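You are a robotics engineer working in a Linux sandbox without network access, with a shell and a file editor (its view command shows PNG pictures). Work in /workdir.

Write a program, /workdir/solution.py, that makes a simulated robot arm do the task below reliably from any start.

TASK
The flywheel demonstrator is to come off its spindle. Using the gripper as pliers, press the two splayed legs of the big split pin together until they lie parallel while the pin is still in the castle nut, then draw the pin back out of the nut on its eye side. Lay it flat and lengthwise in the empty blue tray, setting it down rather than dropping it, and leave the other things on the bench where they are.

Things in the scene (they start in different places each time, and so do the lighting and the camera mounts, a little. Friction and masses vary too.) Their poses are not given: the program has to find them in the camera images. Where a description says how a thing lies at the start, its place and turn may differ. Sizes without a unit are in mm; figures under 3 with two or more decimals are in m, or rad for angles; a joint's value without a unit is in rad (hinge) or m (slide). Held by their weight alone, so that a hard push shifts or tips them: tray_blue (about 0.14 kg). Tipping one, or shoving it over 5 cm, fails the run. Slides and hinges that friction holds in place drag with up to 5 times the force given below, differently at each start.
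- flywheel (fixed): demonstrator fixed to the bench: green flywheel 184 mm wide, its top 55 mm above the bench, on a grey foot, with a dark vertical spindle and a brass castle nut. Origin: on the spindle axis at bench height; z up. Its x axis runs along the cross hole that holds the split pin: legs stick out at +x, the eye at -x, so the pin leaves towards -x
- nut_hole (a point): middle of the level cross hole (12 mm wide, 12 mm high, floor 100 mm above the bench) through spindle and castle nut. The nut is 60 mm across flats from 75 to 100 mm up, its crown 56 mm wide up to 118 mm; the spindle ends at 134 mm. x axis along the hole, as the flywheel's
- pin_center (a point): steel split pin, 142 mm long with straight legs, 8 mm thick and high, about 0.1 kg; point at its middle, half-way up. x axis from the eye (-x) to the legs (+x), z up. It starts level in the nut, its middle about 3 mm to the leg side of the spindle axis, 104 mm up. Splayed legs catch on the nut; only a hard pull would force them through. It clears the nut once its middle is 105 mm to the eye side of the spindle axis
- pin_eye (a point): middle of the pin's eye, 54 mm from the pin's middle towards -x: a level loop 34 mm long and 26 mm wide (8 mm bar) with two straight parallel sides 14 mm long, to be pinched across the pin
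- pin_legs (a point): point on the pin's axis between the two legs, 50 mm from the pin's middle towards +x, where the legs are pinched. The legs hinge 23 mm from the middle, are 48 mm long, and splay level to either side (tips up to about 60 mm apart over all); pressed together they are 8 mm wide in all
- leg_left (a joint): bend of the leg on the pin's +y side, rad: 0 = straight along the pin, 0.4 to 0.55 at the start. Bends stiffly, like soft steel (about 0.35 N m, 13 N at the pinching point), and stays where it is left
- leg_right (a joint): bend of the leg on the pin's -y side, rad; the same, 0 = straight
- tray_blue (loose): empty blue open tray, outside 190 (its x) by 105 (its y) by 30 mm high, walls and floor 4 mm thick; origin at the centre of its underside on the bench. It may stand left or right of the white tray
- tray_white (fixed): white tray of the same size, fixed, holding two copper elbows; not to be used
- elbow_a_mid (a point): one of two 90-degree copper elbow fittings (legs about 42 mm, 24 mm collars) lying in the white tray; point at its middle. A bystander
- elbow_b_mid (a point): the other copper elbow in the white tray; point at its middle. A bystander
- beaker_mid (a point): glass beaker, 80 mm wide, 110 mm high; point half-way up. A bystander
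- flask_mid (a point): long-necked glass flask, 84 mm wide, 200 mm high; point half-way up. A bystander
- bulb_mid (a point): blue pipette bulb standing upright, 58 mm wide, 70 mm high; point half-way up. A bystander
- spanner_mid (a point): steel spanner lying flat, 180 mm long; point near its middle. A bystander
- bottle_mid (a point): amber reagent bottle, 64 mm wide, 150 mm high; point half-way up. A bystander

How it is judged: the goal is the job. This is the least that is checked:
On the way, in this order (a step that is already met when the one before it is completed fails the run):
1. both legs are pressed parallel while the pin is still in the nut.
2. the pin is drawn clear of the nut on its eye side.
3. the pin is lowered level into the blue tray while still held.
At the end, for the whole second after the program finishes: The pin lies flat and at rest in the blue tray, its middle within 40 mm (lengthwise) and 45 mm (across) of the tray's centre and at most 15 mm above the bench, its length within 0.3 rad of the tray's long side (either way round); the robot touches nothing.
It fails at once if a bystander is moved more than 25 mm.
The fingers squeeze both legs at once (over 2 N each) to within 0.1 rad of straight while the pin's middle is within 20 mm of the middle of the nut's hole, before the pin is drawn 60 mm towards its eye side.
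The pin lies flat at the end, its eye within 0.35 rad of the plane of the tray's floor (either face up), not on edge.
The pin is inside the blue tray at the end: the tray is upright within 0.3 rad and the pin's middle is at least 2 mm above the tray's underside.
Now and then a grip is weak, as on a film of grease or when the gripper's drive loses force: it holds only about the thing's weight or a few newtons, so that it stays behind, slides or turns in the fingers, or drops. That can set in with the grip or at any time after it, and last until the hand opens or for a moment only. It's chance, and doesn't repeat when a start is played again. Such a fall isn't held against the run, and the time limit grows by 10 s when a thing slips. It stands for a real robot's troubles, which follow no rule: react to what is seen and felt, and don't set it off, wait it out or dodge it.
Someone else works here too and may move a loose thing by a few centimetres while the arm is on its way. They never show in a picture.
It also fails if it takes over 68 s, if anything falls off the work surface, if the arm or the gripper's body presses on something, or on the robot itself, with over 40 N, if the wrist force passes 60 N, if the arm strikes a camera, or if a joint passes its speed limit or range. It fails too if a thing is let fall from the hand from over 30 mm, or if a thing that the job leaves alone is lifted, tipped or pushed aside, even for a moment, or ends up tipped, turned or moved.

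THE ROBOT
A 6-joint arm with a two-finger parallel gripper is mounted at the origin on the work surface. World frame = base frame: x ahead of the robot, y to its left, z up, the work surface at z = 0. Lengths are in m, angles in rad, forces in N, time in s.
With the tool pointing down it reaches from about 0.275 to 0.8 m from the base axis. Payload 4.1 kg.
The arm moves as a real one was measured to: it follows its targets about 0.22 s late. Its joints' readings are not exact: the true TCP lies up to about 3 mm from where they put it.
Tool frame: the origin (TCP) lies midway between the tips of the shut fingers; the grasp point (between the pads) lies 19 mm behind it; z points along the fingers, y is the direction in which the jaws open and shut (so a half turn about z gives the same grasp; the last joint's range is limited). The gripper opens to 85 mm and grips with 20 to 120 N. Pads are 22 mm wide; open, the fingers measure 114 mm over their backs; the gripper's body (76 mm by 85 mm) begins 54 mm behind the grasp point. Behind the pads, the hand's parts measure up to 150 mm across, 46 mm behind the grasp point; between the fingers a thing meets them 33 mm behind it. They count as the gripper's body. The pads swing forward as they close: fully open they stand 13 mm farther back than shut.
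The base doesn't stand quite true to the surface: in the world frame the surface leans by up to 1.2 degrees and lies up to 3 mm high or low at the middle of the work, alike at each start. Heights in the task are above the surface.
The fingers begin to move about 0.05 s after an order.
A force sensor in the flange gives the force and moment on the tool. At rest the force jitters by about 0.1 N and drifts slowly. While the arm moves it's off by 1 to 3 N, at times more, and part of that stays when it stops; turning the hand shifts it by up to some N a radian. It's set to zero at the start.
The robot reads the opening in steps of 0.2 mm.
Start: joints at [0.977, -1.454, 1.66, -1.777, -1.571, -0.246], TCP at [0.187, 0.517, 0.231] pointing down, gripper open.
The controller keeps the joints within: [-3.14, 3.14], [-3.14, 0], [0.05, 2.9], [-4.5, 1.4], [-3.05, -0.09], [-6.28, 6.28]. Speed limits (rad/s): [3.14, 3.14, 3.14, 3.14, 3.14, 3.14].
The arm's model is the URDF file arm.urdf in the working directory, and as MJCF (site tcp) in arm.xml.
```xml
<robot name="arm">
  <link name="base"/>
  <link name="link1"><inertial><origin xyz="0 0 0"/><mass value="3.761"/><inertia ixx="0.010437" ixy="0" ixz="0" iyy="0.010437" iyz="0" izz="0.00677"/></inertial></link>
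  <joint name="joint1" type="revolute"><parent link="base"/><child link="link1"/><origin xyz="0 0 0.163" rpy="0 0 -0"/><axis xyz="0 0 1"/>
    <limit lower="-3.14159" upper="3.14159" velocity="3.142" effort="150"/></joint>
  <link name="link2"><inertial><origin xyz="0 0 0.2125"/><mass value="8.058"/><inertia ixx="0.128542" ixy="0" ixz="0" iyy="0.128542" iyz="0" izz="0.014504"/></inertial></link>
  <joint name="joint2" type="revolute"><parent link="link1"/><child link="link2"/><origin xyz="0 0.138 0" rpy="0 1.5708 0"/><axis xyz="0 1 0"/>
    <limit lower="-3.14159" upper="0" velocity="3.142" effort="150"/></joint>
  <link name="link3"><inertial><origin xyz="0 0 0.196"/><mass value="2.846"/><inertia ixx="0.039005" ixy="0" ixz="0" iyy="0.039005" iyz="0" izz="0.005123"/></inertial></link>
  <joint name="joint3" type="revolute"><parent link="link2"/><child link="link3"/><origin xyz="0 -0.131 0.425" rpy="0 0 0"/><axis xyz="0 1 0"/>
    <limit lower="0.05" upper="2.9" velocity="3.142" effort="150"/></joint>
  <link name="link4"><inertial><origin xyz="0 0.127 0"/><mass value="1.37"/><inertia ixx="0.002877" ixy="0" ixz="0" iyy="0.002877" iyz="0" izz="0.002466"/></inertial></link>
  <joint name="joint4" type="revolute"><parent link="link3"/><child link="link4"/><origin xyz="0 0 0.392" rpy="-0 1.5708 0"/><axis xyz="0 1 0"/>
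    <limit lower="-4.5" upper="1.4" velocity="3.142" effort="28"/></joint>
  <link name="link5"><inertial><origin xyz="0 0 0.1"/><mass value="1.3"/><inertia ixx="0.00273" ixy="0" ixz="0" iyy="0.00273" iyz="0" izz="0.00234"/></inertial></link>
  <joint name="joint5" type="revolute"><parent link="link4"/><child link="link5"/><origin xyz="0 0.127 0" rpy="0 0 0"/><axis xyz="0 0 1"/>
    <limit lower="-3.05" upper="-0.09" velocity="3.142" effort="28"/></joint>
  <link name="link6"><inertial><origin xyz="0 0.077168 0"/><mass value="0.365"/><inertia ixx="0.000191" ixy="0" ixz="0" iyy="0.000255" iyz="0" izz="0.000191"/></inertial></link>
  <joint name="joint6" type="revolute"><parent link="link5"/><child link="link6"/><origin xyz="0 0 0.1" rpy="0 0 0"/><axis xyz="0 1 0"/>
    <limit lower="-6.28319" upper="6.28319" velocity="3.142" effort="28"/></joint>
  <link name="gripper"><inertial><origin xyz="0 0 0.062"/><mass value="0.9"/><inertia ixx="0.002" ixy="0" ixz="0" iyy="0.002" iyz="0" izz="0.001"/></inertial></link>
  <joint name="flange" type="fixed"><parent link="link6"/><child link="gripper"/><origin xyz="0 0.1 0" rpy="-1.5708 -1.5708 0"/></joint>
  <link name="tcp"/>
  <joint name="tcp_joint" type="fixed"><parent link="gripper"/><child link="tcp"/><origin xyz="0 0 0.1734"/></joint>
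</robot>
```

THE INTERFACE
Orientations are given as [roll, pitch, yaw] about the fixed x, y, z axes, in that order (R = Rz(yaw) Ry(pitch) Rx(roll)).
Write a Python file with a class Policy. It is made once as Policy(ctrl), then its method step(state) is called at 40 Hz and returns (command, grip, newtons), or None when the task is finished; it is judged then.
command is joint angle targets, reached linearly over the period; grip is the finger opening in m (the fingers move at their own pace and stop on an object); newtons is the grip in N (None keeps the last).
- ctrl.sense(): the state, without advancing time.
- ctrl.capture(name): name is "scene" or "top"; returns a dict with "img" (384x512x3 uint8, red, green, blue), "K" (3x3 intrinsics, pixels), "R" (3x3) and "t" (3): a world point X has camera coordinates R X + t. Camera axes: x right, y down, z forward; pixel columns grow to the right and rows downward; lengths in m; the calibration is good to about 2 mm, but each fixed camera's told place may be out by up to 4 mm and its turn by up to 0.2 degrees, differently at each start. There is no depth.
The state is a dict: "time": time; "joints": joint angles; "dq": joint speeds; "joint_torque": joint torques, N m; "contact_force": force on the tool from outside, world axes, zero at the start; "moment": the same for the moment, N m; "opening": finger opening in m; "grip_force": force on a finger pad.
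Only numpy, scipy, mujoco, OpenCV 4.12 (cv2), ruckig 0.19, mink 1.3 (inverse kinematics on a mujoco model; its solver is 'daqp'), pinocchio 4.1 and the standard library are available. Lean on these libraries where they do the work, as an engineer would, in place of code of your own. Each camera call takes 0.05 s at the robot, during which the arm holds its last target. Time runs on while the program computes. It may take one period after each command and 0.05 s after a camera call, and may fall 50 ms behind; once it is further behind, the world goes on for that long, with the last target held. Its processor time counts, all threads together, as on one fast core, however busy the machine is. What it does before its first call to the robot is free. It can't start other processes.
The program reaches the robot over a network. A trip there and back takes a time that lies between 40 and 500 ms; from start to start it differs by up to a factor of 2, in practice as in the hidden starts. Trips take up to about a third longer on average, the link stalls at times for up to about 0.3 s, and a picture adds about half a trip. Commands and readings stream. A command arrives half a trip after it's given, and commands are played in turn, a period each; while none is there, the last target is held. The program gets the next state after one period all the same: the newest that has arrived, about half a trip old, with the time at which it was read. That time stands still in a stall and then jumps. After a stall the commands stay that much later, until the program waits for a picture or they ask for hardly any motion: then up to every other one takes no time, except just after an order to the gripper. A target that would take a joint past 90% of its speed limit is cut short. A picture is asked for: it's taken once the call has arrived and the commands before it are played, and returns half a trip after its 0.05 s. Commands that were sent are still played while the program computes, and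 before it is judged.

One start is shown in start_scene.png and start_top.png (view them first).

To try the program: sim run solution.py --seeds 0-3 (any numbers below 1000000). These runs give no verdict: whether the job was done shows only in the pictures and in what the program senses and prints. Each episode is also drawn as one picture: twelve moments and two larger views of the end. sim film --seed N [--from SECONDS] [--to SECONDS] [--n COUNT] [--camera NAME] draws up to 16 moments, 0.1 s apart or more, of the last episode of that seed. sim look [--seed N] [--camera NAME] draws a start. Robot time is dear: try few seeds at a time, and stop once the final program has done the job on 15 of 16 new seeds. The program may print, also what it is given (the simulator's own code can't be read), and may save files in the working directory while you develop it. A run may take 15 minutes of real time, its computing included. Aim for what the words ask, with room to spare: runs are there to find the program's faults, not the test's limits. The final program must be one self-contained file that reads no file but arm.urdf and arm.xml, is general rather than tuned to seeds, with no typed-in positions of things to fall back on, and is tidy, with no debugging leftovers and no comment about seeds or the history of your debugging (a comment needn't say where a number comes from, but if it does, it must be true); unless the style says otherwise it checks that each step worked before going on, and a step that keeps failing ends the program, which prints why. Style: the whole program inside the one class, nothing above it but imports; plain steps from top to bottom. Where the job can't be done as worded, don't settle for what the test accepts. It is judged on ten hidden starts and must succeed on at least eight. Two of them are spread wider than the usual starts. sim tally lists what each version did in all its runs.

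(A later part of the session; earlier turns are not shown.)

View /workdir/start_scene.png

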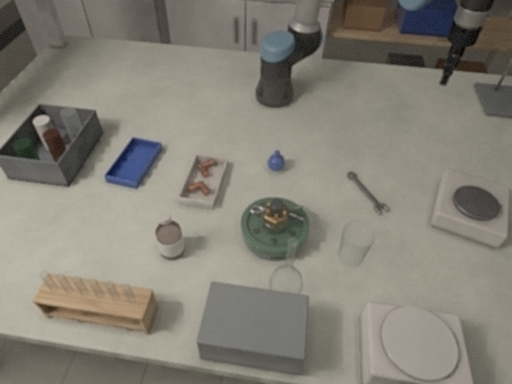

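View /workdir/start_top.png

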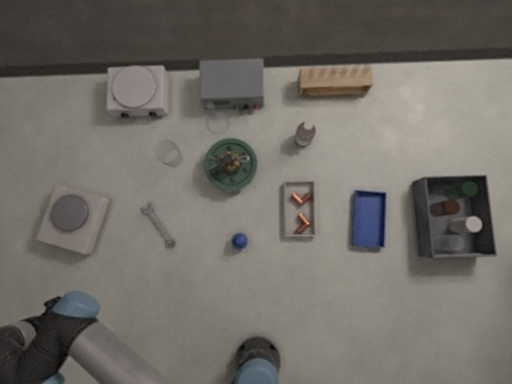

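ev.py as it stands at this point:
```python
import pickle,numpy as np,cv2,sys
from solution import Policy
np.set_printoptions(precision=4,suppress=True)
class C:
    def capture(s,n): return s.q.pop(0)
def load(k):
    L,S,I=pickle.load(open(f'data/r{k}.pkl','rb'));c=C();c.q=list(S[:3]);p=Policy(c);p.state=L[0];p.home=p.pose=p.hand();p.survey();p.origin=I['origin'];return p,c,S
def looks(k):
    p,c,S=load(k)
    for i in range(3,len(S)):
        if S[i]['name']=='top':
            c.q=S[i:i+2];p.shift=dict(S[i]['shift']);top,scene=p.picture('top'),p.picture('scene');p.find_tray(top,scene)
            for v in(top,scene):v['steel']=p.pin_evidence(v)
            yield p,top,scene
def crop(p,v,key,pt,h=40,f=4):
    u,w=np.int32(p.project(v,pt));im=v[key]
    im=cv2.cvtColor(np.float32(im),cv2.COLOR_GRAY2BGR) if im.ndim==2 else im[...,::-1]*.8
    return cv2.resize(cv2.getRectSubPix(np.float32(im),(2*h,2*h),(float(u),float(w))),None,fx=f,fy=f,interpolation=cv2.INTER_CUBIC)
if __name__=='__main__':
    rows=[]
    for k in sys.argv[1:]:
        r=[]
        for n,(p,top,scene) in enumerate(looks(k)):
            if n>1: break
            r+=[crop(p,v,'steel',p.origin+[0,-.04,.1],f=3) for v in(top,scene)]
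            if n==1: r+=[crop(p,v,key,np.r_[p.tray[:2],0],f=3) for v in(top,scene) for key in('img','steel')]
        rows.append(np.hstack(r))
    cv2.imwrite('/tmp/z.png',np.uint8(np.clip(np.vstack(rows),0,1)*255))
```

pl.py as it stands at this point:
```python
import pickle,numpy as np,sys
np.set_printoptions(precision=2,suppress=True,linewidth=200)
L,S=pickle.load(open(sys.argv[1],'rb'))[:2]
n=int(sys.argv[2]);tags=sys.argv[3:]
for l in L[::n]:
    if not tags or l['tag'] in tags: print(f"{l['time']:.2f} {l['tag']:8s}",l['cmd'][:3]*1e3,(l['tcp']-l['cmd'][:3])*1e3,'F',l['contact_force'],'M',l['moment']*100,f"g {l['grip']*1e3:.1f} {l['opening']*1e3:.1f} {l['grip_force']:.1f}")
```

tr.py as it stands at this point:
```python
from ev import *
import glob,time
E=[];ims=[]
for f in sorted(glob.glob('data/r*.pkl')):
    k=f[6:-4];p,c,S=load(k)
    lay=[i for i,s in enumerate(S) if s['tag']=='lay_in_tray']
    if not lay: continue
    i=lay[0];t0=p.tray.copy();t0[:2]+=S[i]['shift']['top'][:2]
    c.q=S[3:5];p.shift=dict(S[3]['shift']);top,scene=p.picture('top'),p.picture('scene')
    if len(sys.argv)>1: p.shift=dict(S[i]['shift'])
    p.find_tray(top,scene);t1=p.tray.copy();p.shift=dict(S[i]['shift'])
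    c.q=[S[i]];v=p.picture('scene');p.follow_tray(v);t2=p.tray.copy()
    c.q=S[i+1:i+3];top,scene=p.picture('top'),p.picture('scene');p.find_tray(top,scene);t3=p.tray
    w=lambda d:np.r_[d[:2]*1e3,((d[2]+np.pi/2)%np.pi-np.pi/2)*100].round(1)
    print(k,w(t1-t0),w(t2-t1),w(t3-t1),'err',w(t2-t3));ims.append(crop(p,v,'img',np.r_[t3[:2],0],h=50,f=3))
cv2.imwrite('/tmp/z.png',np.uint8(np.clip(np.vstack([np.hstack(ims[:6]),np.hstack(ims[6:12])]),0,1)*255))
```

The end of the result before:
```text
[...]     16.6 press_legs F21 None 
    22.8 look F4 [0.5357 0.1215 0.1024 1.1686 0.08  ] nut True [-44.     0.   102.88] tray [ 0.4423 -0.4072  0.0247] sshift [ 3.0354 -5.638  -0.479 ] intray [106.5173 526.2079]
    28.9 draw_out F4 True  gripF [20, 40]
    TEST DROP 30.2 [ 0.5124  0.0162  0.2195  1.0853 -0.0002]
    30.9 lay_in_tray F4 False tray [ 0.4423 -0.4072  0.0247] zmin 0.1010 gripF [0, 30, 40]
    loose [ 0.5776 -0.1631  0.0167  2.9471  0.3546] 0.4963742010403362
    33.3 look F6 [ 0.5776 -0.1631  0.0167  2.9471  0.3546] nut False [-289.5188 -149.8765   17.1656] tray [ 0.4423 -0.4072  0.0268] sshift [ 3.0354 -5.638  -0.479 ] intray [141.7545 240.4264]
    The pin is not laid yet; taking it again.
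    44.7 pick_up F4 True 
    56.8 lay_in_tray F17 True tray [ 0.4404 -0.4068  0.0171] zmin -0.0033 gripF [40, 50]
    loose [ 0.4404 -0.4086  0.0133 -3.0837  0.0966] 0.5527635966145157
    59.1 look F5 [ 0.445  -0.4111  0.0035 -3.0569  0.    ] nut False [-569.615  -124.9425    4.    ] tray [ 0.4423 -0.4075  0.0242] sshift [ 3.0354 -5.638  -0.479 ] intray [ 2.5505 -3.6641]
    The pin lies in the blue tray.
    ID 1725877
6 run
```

```bash
cd /workdir; python3 - <<'E'
from ev import *
rows=[]
for k,idx in(('1728695',2),('1725877',1),('1755715',1),('1698444',1)):
    for n,(p,top,scene) in enumerate(looks(k)):
        if n==idx:
            c={'1728695':[.56,-.13,0],'1725877':[.577,-.163,0],'1755715':[.6,0,0],'1698444':[.53,-.05,.1]}[k]
            rows.append(np.hstack([crop(p,v,key,np.array(c),f=5) for v in(top,scene) for key in('img','steel')]));break
cv2.imwrite('/tmp/z.png',np.uint8(np.clip(np.vstack(rows),0,1)*255))
E
sim film --seed 17 --from 19 --to 28.8 --n 12; python3 pl.py data/r1698444.pkl 4 draw_out | sed -n 35,68p | cut -c1-150
```

View /tmp/z.png

```text
picture: /workdir/pics/part_1_17.png
29.57 draw_out [536.15 -65.28  95.09] [0.   0.   0.02] F [0.53 0.01 0.56] M [-11.56  -1.92   0.09] g 0.0 18.6 0.0
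29.68 draw_out [536.15 -65.28  95.09] [0.01 0.01 0.01] F [0.58 0.14 0.46] M [-11.4   -4.36  -0.34] g 0.0 11.2 0.0
29.77 draw_out [536.15 -65.28  95.09] [ 0.05 -0.01  0.06] F [0.25 0.2  1.51] M [-4.72  2.25  1.17] g 0.0 6.4 39.4
29.88 draw_out [536.15 -65.28  95.09] [ 0.05 -0.01  0.08] F [0.35 0.02 1.26] M [-7.43 -1.24 -0.06] g 0.0 6.4 39.4
29.98 draw_out [536.15 -65.28  95.22] [ 0.04 -0.02 -0.06] F [ 0.16  0.16 -0.  ] M [-10.52  -1.83   1.39] g 0.0 7.3 20.1
30.08 draw_out [536.15 -65.28  96.04] [ 0.02 -0.01 -0.94] F [ 0.43 -0.03  0.36] M [-13.51  -7.93  -1.04] g 0.0 7.8 8.2
30.18 draw_out [536.15 -65.28  97.4 ] [ 0.02 -0.01 -2.29] F [ 0.16 -0.07  0.24] M [-12.2   -7.88   0.15] g 0.0 7.8 7.7
30.27 draw_out [536.15 -65.28  98.55] [ 0.01  0.   -3.39] F [ 0.36  0.19 -0.18] M [-7.96 -7.8  -0.01] g 0.0 7.8 7.7
30.38 draw_out [536.15 -65.28  98.92] [-0.01 -0.06 -3.42] F [ 0.19 -0.15 -0.35] M [-10.79 -10.39  -1.8 ] g 0.0 7.8 7.5
30.48 draw_out [536.24 -65.53  98.93] [-0.14  0.19 -2.56] F [-0.12 -0.47 -0.37] M [-8.56 -3.68 -0.61] g 0.0 7.8 7.1
30.57 draw_out [537.76 -70.04  98.93] [-1.67  4.75 -1.62] F [ 0.67 -0.17 -0.5 ] M [-5.59  1.92  1.  ] g 0.0 7.8 6.7
30.67 draw_out [539.79 -76.04  98.93] [-3.67 10.81 -0.85] F [ 0.46 -0.2  -0.64] M [-2.36 -0.39  0.43] g 0.0 7.8 6.4
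30.77 draw_out [541.82 -82.04  98.93] [-5.64 16.61 -0.4 ] F [ 0.85  0.66 -1.21] M [11.76  3.71  1.81] g 0.0 7.6 6.9
30.88 draw_out [543.85 -88.04  98.93] [-6.97 20.55 -0.19] F [-0.19  0.53 -0.36] M [10.3   3.83  0.09] g 0.0 7.6 7.5
30.98 draw_out [545.88 -94.04  98.93] [-7.62 22.55 -0.1 ] F [ 0.15  0.83 -0.72] M [6.84 1.78 0.84] g 0.0 7.6 7.5
31.08 draw_out [ 547.92 -100.04   98.93] [-7.76 22.98 -0.07] F [-0.38 -0.07 -0.99] M [ 6.05  2.08 -0.08] g 0.0 7.6 7.5
31.18 draw_out [ 549.95 -106.04   98.93] [-8.03 23.81 -0.06] F [-0.22  0.51  0.04] M [7.31 2.4  0.75] g 0.0 7.4 7.5
31.27 draw_out [ 551.98 -112.04   98.93] [-8.08 23.96 -0.06] F [-0.15  1.61 -0.68] M [ 7.67  0.77 -0.56] g 0.0 6.4 7.4
31.38 draw_out [ 554.01 -118.04   98.93] [-8.05 23.99  0.01] F [-0.22  0.97 -0.38] M [ 0.99 -0.33 -0.91] g 0.0 0.0 0.0
31.48 draw_out [ 556.04 -124.04   98.93] [-7.89 23.52  0.01] F [-0.22  0.24  0.29] M [ 1.16 -1.57 -0.79] g 0.0 0.0 0.0
31.57 draw_out [ 558.06 -130.03   98.93] [-8.06 24.02  0.02] F [-0.06  0.54  0.36] M [ 0.61  0.59 -0.41] g 0.0 0.0 0.0
31.68 draw_out [ 559.22 -133.44   98.93] [-7.18 21.42  0.02] F [ 0.56  0.36 -0.52] M [1.17 0.31 0.14] g 0.0 0.0 0.0
31.77 draw_out [ 559.23 -133.48   98.93] [-5.17 15.47  0.02] F [ 0.66  0.18 -1.04] M [ 1.22 -0.14 -0.51] g 0.0 0.0 0.0
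31.88 draw_out [ 559.23 -133.48   98.93] [-3.16  9.53  0.01] F [-0.31  0.53 -0.35] M [-0.09 -1.6  -0.41] g 0.0 0.0 0.0
35.39 draw_out [189.23 516.41 231.28] [-1.68  0.62  0.03] F [ 0.05 -0.2  -0.14] M [-0.28  0.24  0.36] g 30.0 0.0 0.0
35.49 draw_out [200.96 511.96 231.05] [-13.47   5.09   0.26] F [-0.07 -0.35  0.09] M [-0.26  1.58  0.52] g 30.0 0.0 0.0
35.58 draw_out [225.67 501.56 230.56] [-38.14  15.47   0.75] F [ 0.11  0.03 -0.12] M [ 1.14  0.4  -0.84] g 30.0 9.6 0.0
35.68 draw_out [262.49 483.3  229.8 ] [-73.9   33.34   1.5 ] F [0.07 0.16 0.31] M [ 2.75  7.91 -0.27] g 30.0 24.6 0.0
35.78 draw_out [309.06 454.94 228.81] [-114.56   59.52    2.41] F [-0.91  0.65  0.09] M [ 6.08 14.69  0.79] g 30.0 30.0 0.0
35.89 draw_out [356.97 418.4  227.71] [-145.87   89.47    3.18] F [-2.61  0.4  -1.37] M [ 9.15 17.4   0.94] g 30.0 30.0 0.0
35.99 draw_out [400.74 376.68 226.6 ] [-162.82  119.2     3.76] F [-3.04  0.93 -0.03] M [11.94 18.71 -0.57] g 30.0 30.0 0.0
36.09 draw_out [439.67 330.42 225.49] [-164.53  145.81    4.04] F [-0.82  0.3  -0.06] M [12.48 10.    0.18] g 30.0 30.0 0.0
36.19 draw_out [473.29 280.15 224.39] [-154.72  168.22    4.19] F [-0.14  1.56 -0.42] M [ 7.68  2.1  -0.18] g 30.0 30.0 0.0
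36.28 draw_out [501.18 226.5  223.28] [-141.86  189.97    4.38] F [0.48 2.05 0.08] M [ 5.35 -2.35 -1.13] g 30.0 30.0 0.0
```

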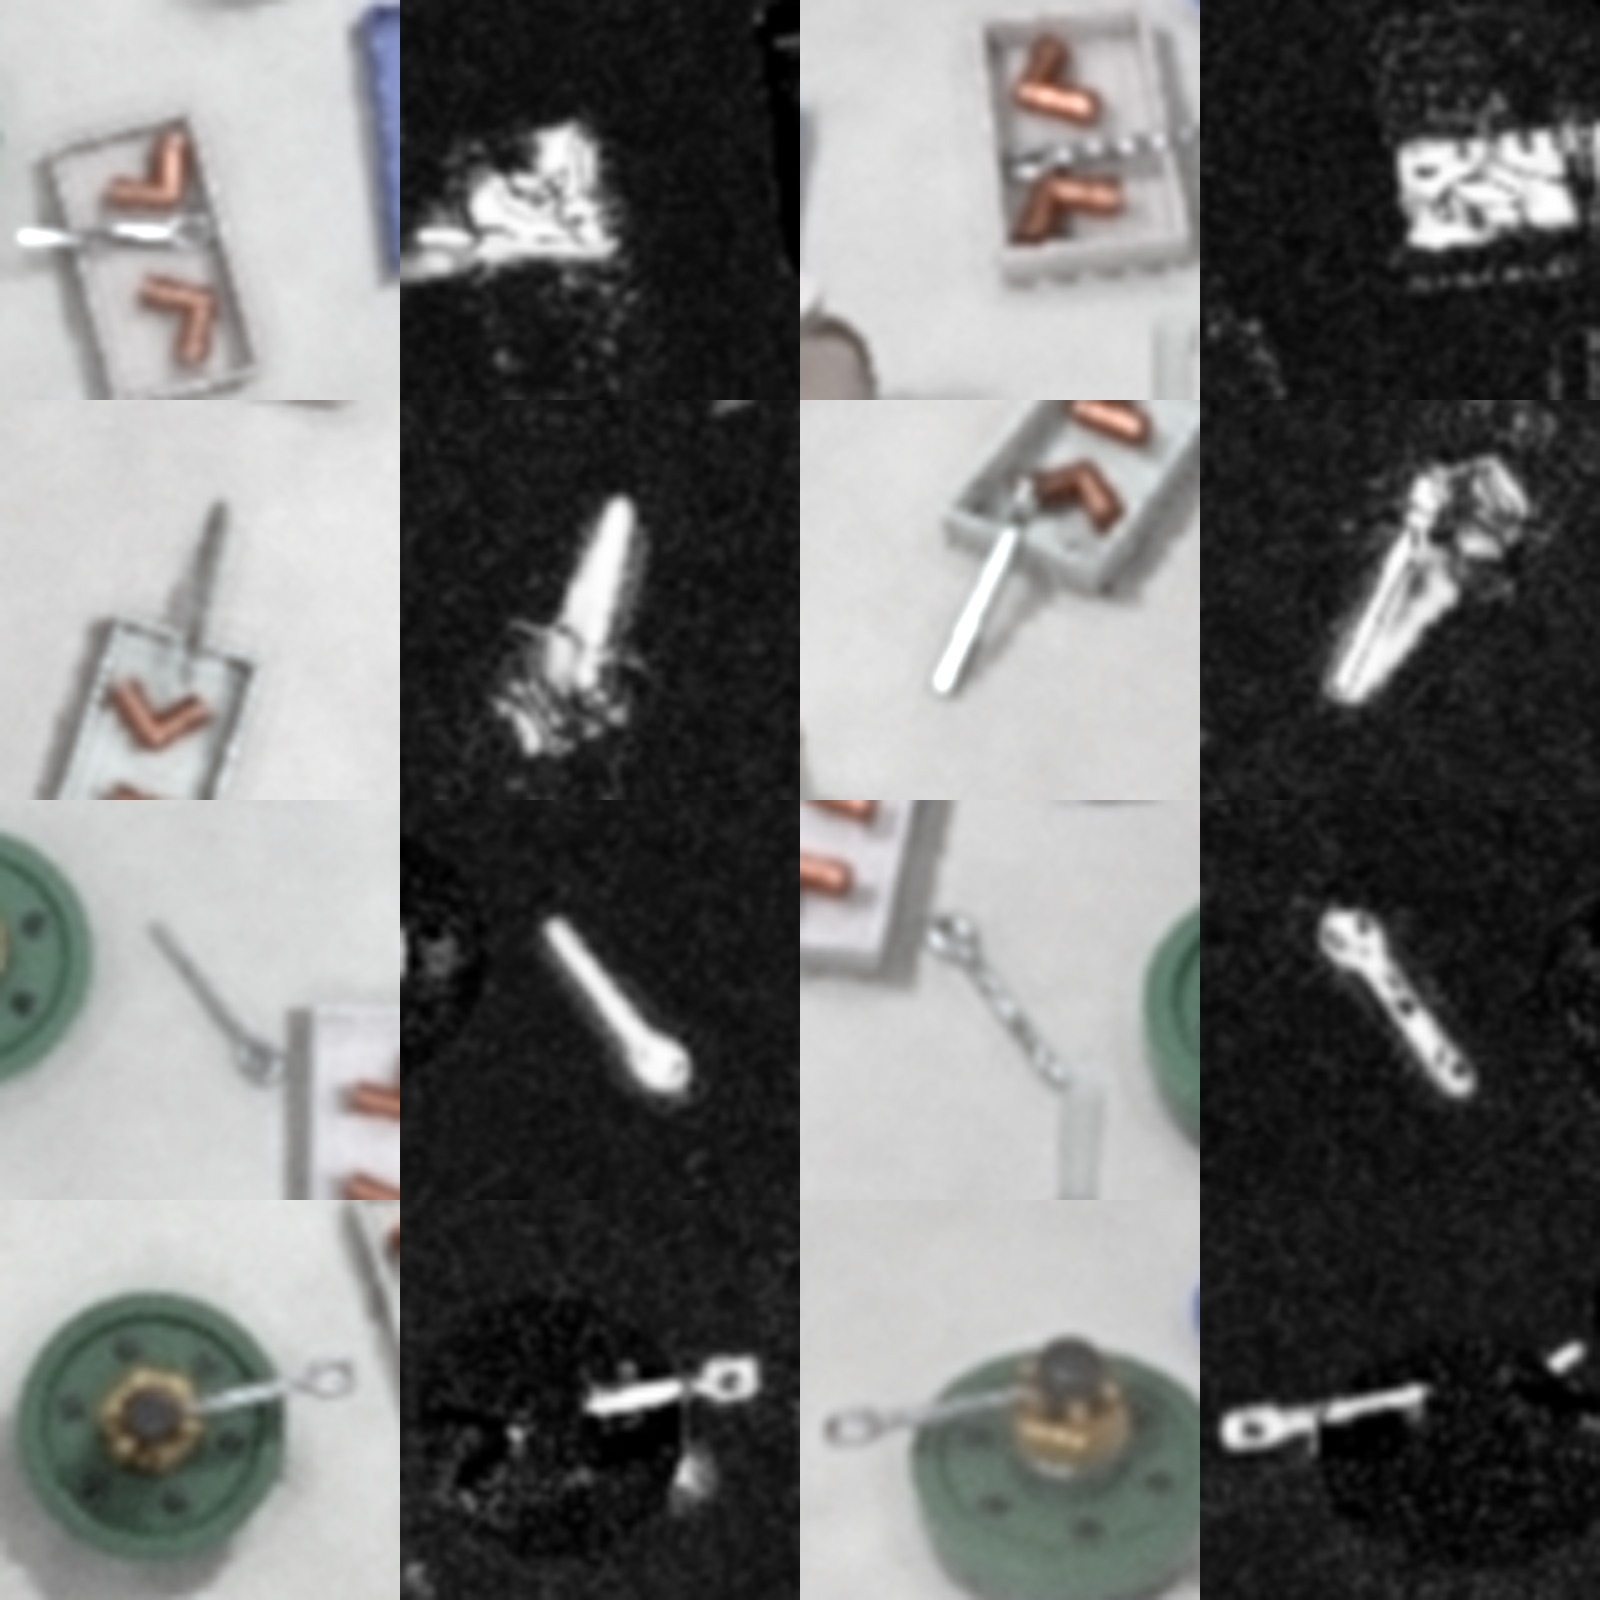

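View /workdir/pics/part_1_17.png

```bash
cd /workdir; sim film --seed 17 --from 24 --to 24.2 --n 1 --camera top; python3 pl.py data/r1728695.pkl 4 ease_out | sed -n 20,50p | cut -c1-150
```

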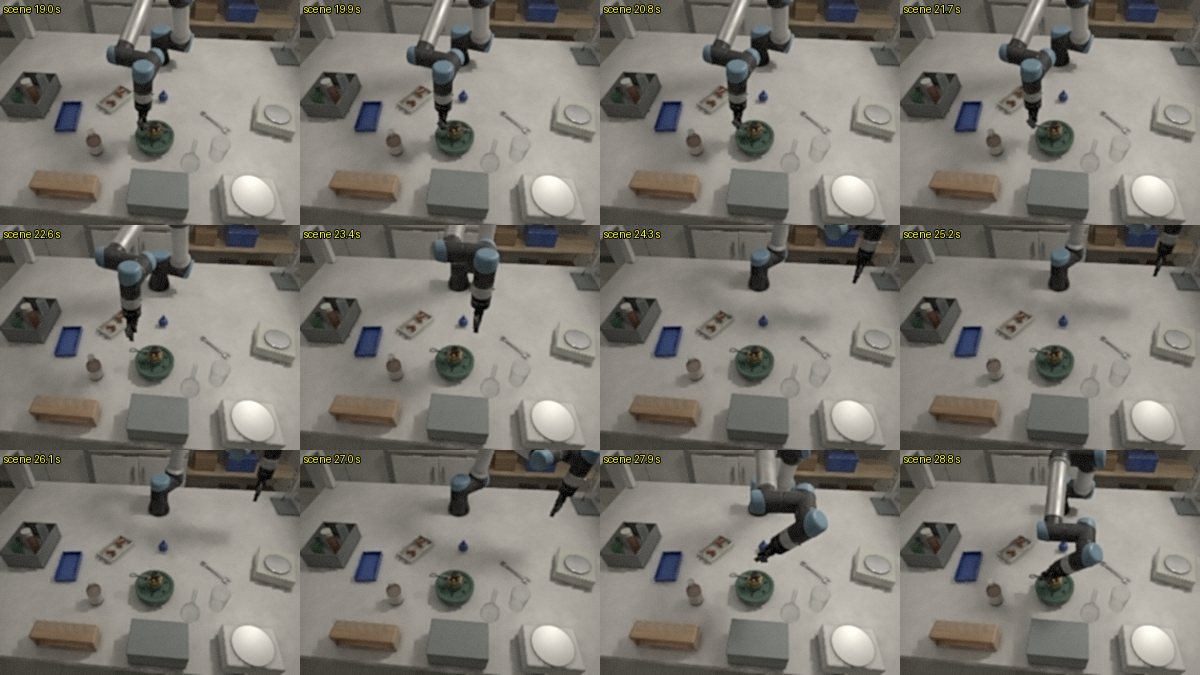

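```text
picture: /workdir/pics/part_2_17.png
19.27 ease_out [567.6   59.89  96.09] [-0.   -0.01  0.02] F [ 0.03 -0.03  0.4 ] M [ 2.49 -0.05  0.52] g 0.0 29.7 0.0
19.37 ease_out [567.6   59.89  96.09] [ 0.04 -0.01  0.06] F [-0.62  0.17  2.26] M [ 2.34 10.6   0.9 ] g 0.0 24.6 40.4
19.48 ease_out [567.6   59.89  96.09] [ 0.05 -0.01  0.09] F [-0.36  0.22  2.06] M [2.6  9.43 0.06] g 0.0 24.6 40.4
19.57 ease_out [566.83  58.19  96.14] [0.81 1.69 0.04] F [-0.35  0.36  1.7 ] M [4.11 5.46 1.01] g 0.0 24.6 40.3
19.67 ease_out [565.02  54.2   96.24] [ 2.57  5.7  -0.13] F [-0.04  0.2   1.15] M [5.68 3.54 0.58] g 0.0 25.9 2.5
19.77 ease_out [563.22  50.2   96.35] [ 4.35  9.65 -0.25] F [-0.07  0.52  0.62] M [10.91 -0.37 -0.61] g 0.0 25.9 2.3
19.87 ease_out [561.41  46.2   96.45] [ 5.7  12.62 -0.33] F [-0.14  0.59  0.45] M [ 9.68 -2.94  0.62] g 0.0 25.9 2.3
19.97 ease_out [559.6   42.2   96.56] [ 6.39 14.15 -0.38] F [0.37 0.58 0.92] M [ 8.41 -1.95 -0.74] g 0.0 25.9 2.3
20.07 ease_out [557.79  38.2   96.66] [ 6.58 14.54 -0.39] F [0.36 0.62 0.51] M [ 6.19 -1.05 -1.65] g 0.0 25.9 2.3
20.17 ease_out [555.98  34.2   96.77] [ 6.85 15.13 -0.4 ] F [ 0.2  -0.11  0.75] M [ 8.11 -0.68 -0.35] g 0.0 25.9 2.2
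20.27 ease_out [554.17  30.2   96.88] [ 6.92 15.24 -0.39] F [0.05 1.07 0.77] M [ 7.14 -0.52 -0.43] g 0.0 25.9 2.1
20.37 ease_out [552.36  26.2   96.98] [ 6.94 15.29 -0.4 ] F [-0.01  0.64  0.28] M [ 6.56  0.04 -0.87] g 0.0 25.9 1.7
20.47 ease_out [550.68  22.48  97.08] [ 6.82 15.02 -0.39] F [0.91 0.4  0.33] M [ 6.64 -0.8  -1.51] g 0.0 25.9 2.0
20.57 ease_out [550.46  21.98  97.09] [ 5.25 11.54 -0.3 ] F [-0.21 -0.19  0.38] M [ 8.2  -1.05 -0.27] g 0.0 25.6 2.3
20.67 ease_out [550.46  21.98  97.09] [ 3.44  7.55 -0.19] F [-0.63 -0.39  0.41] M [ 4.38 -0.88  0.68] g 0.0 17.5 7.3
20.77 ease_out [550.46  21.98  97.09] [ 1.81  3.95 -0.11] F [-0.05 -0.16  0.12] M [ 1.87  0.88 -1.62] g 0.0 17.8 1.6
20.87 ease_out [550.46  21.98  97.09] [ 0.83  1.79 -0.04] F [-0.29  0.31  0.66] M [ 5.48 -1.39  0.13] g 0.0 17.8 2.2
20.97 ease_out [550.46  21.98  97.09] [ 0.37  0.77 -0.01] F [-0.42 -0.05  0.19] M [ 5.43 -4.21  1.02] g 0.0 17.5 2.3
21.07 ease_out [550.46  21.98  97.09] [0.16 0.33 0.  ] F [-0.04  0.13 -0.09] M [ 5.75 -2.3   0.82] g 44.0 17.3 2.3
21.17 ease_out [550.46  21.98  97.09] [ 0.07  0.15 -0.  ] F [-1.21 -0.29  0.55] M [-8.   25.87  0.83] g 44.0 17.0 1.0
21.27 ease_out [550.46  21.98  97.09] [0.03 0.05 0.  ] F [-0.12 -0.08  0.28] M [1.37 0.84 0.18] g 44.0 25.2 0.0
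24.27 ease_out [187.67 516.98 231.31] [ 0.79 -0.3  -0.01] F [-0.36  0.21  0.2 ] M [1.59 1.55 0.07] g 44.0 44.1 0.0
24.37 ease_out [193.5  514.98 231.31] [-5.64  1.93 -0.  ] F [-0.72  0.3   0.44] M [0.97 0.39 1.15] g 44.0 44.1 0.0
24.47 ease_out [211.96 508.15 231.31] [-24.35   8.84   0.  ] F [-0.01  0.16  0.55] M [2.01 0.51 1.86] g 44.0 44.1 0.0
24.57 ease_out [243.26 494.81 231.31] [-55.28  22.06   0.01] F [-0.69  0.7   0.51] M [2.74 4.94 0.77] g 44.0 44.1 0.0
24.67 ease_out [286.24 472.56 231.31] [-94.54  43.04   0.03] F [-0.96  0.56  0.07] M [ 5.42 12.7   1.08] g 44.0 44.1 0.0
24.77 ease_out [335.77 440.46 231.31] [-130.96   70.41    0.05] F [-1.5   1.24 -0.52] M [ 9.45 16.36  1.95] g 44.0 44.1 0.0
24.87 ease_out [383.07 401.96 231.31] [-157.32  100.6     0.06] F [-0.6   1.03  0.54] M [12.17 19.44  0.59] g 44.0 44.1 0.0
24.98 ease_out [425.95 358.38 231.31] [-163.28  126.99    0.05] F [-0.92  1.78 -0.51] M [15.77 14.63  0.95] g 44.0 44.1 0.0
25.07 ease_out [463.88 310.23 231.31] [-162.19  153.14    0.02] F [-1.98  1.39  1.94] M [12.96  5.18  0.83] g 44.0 44.1 0.0
25.17 ease_out [496.38 258.08 231.31] [-149.15  173.89   -0.01] F [-1.05  0.78 -0.17] M [10.95 -0.47 -1.23] g 44.0 44.1 0.0
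```

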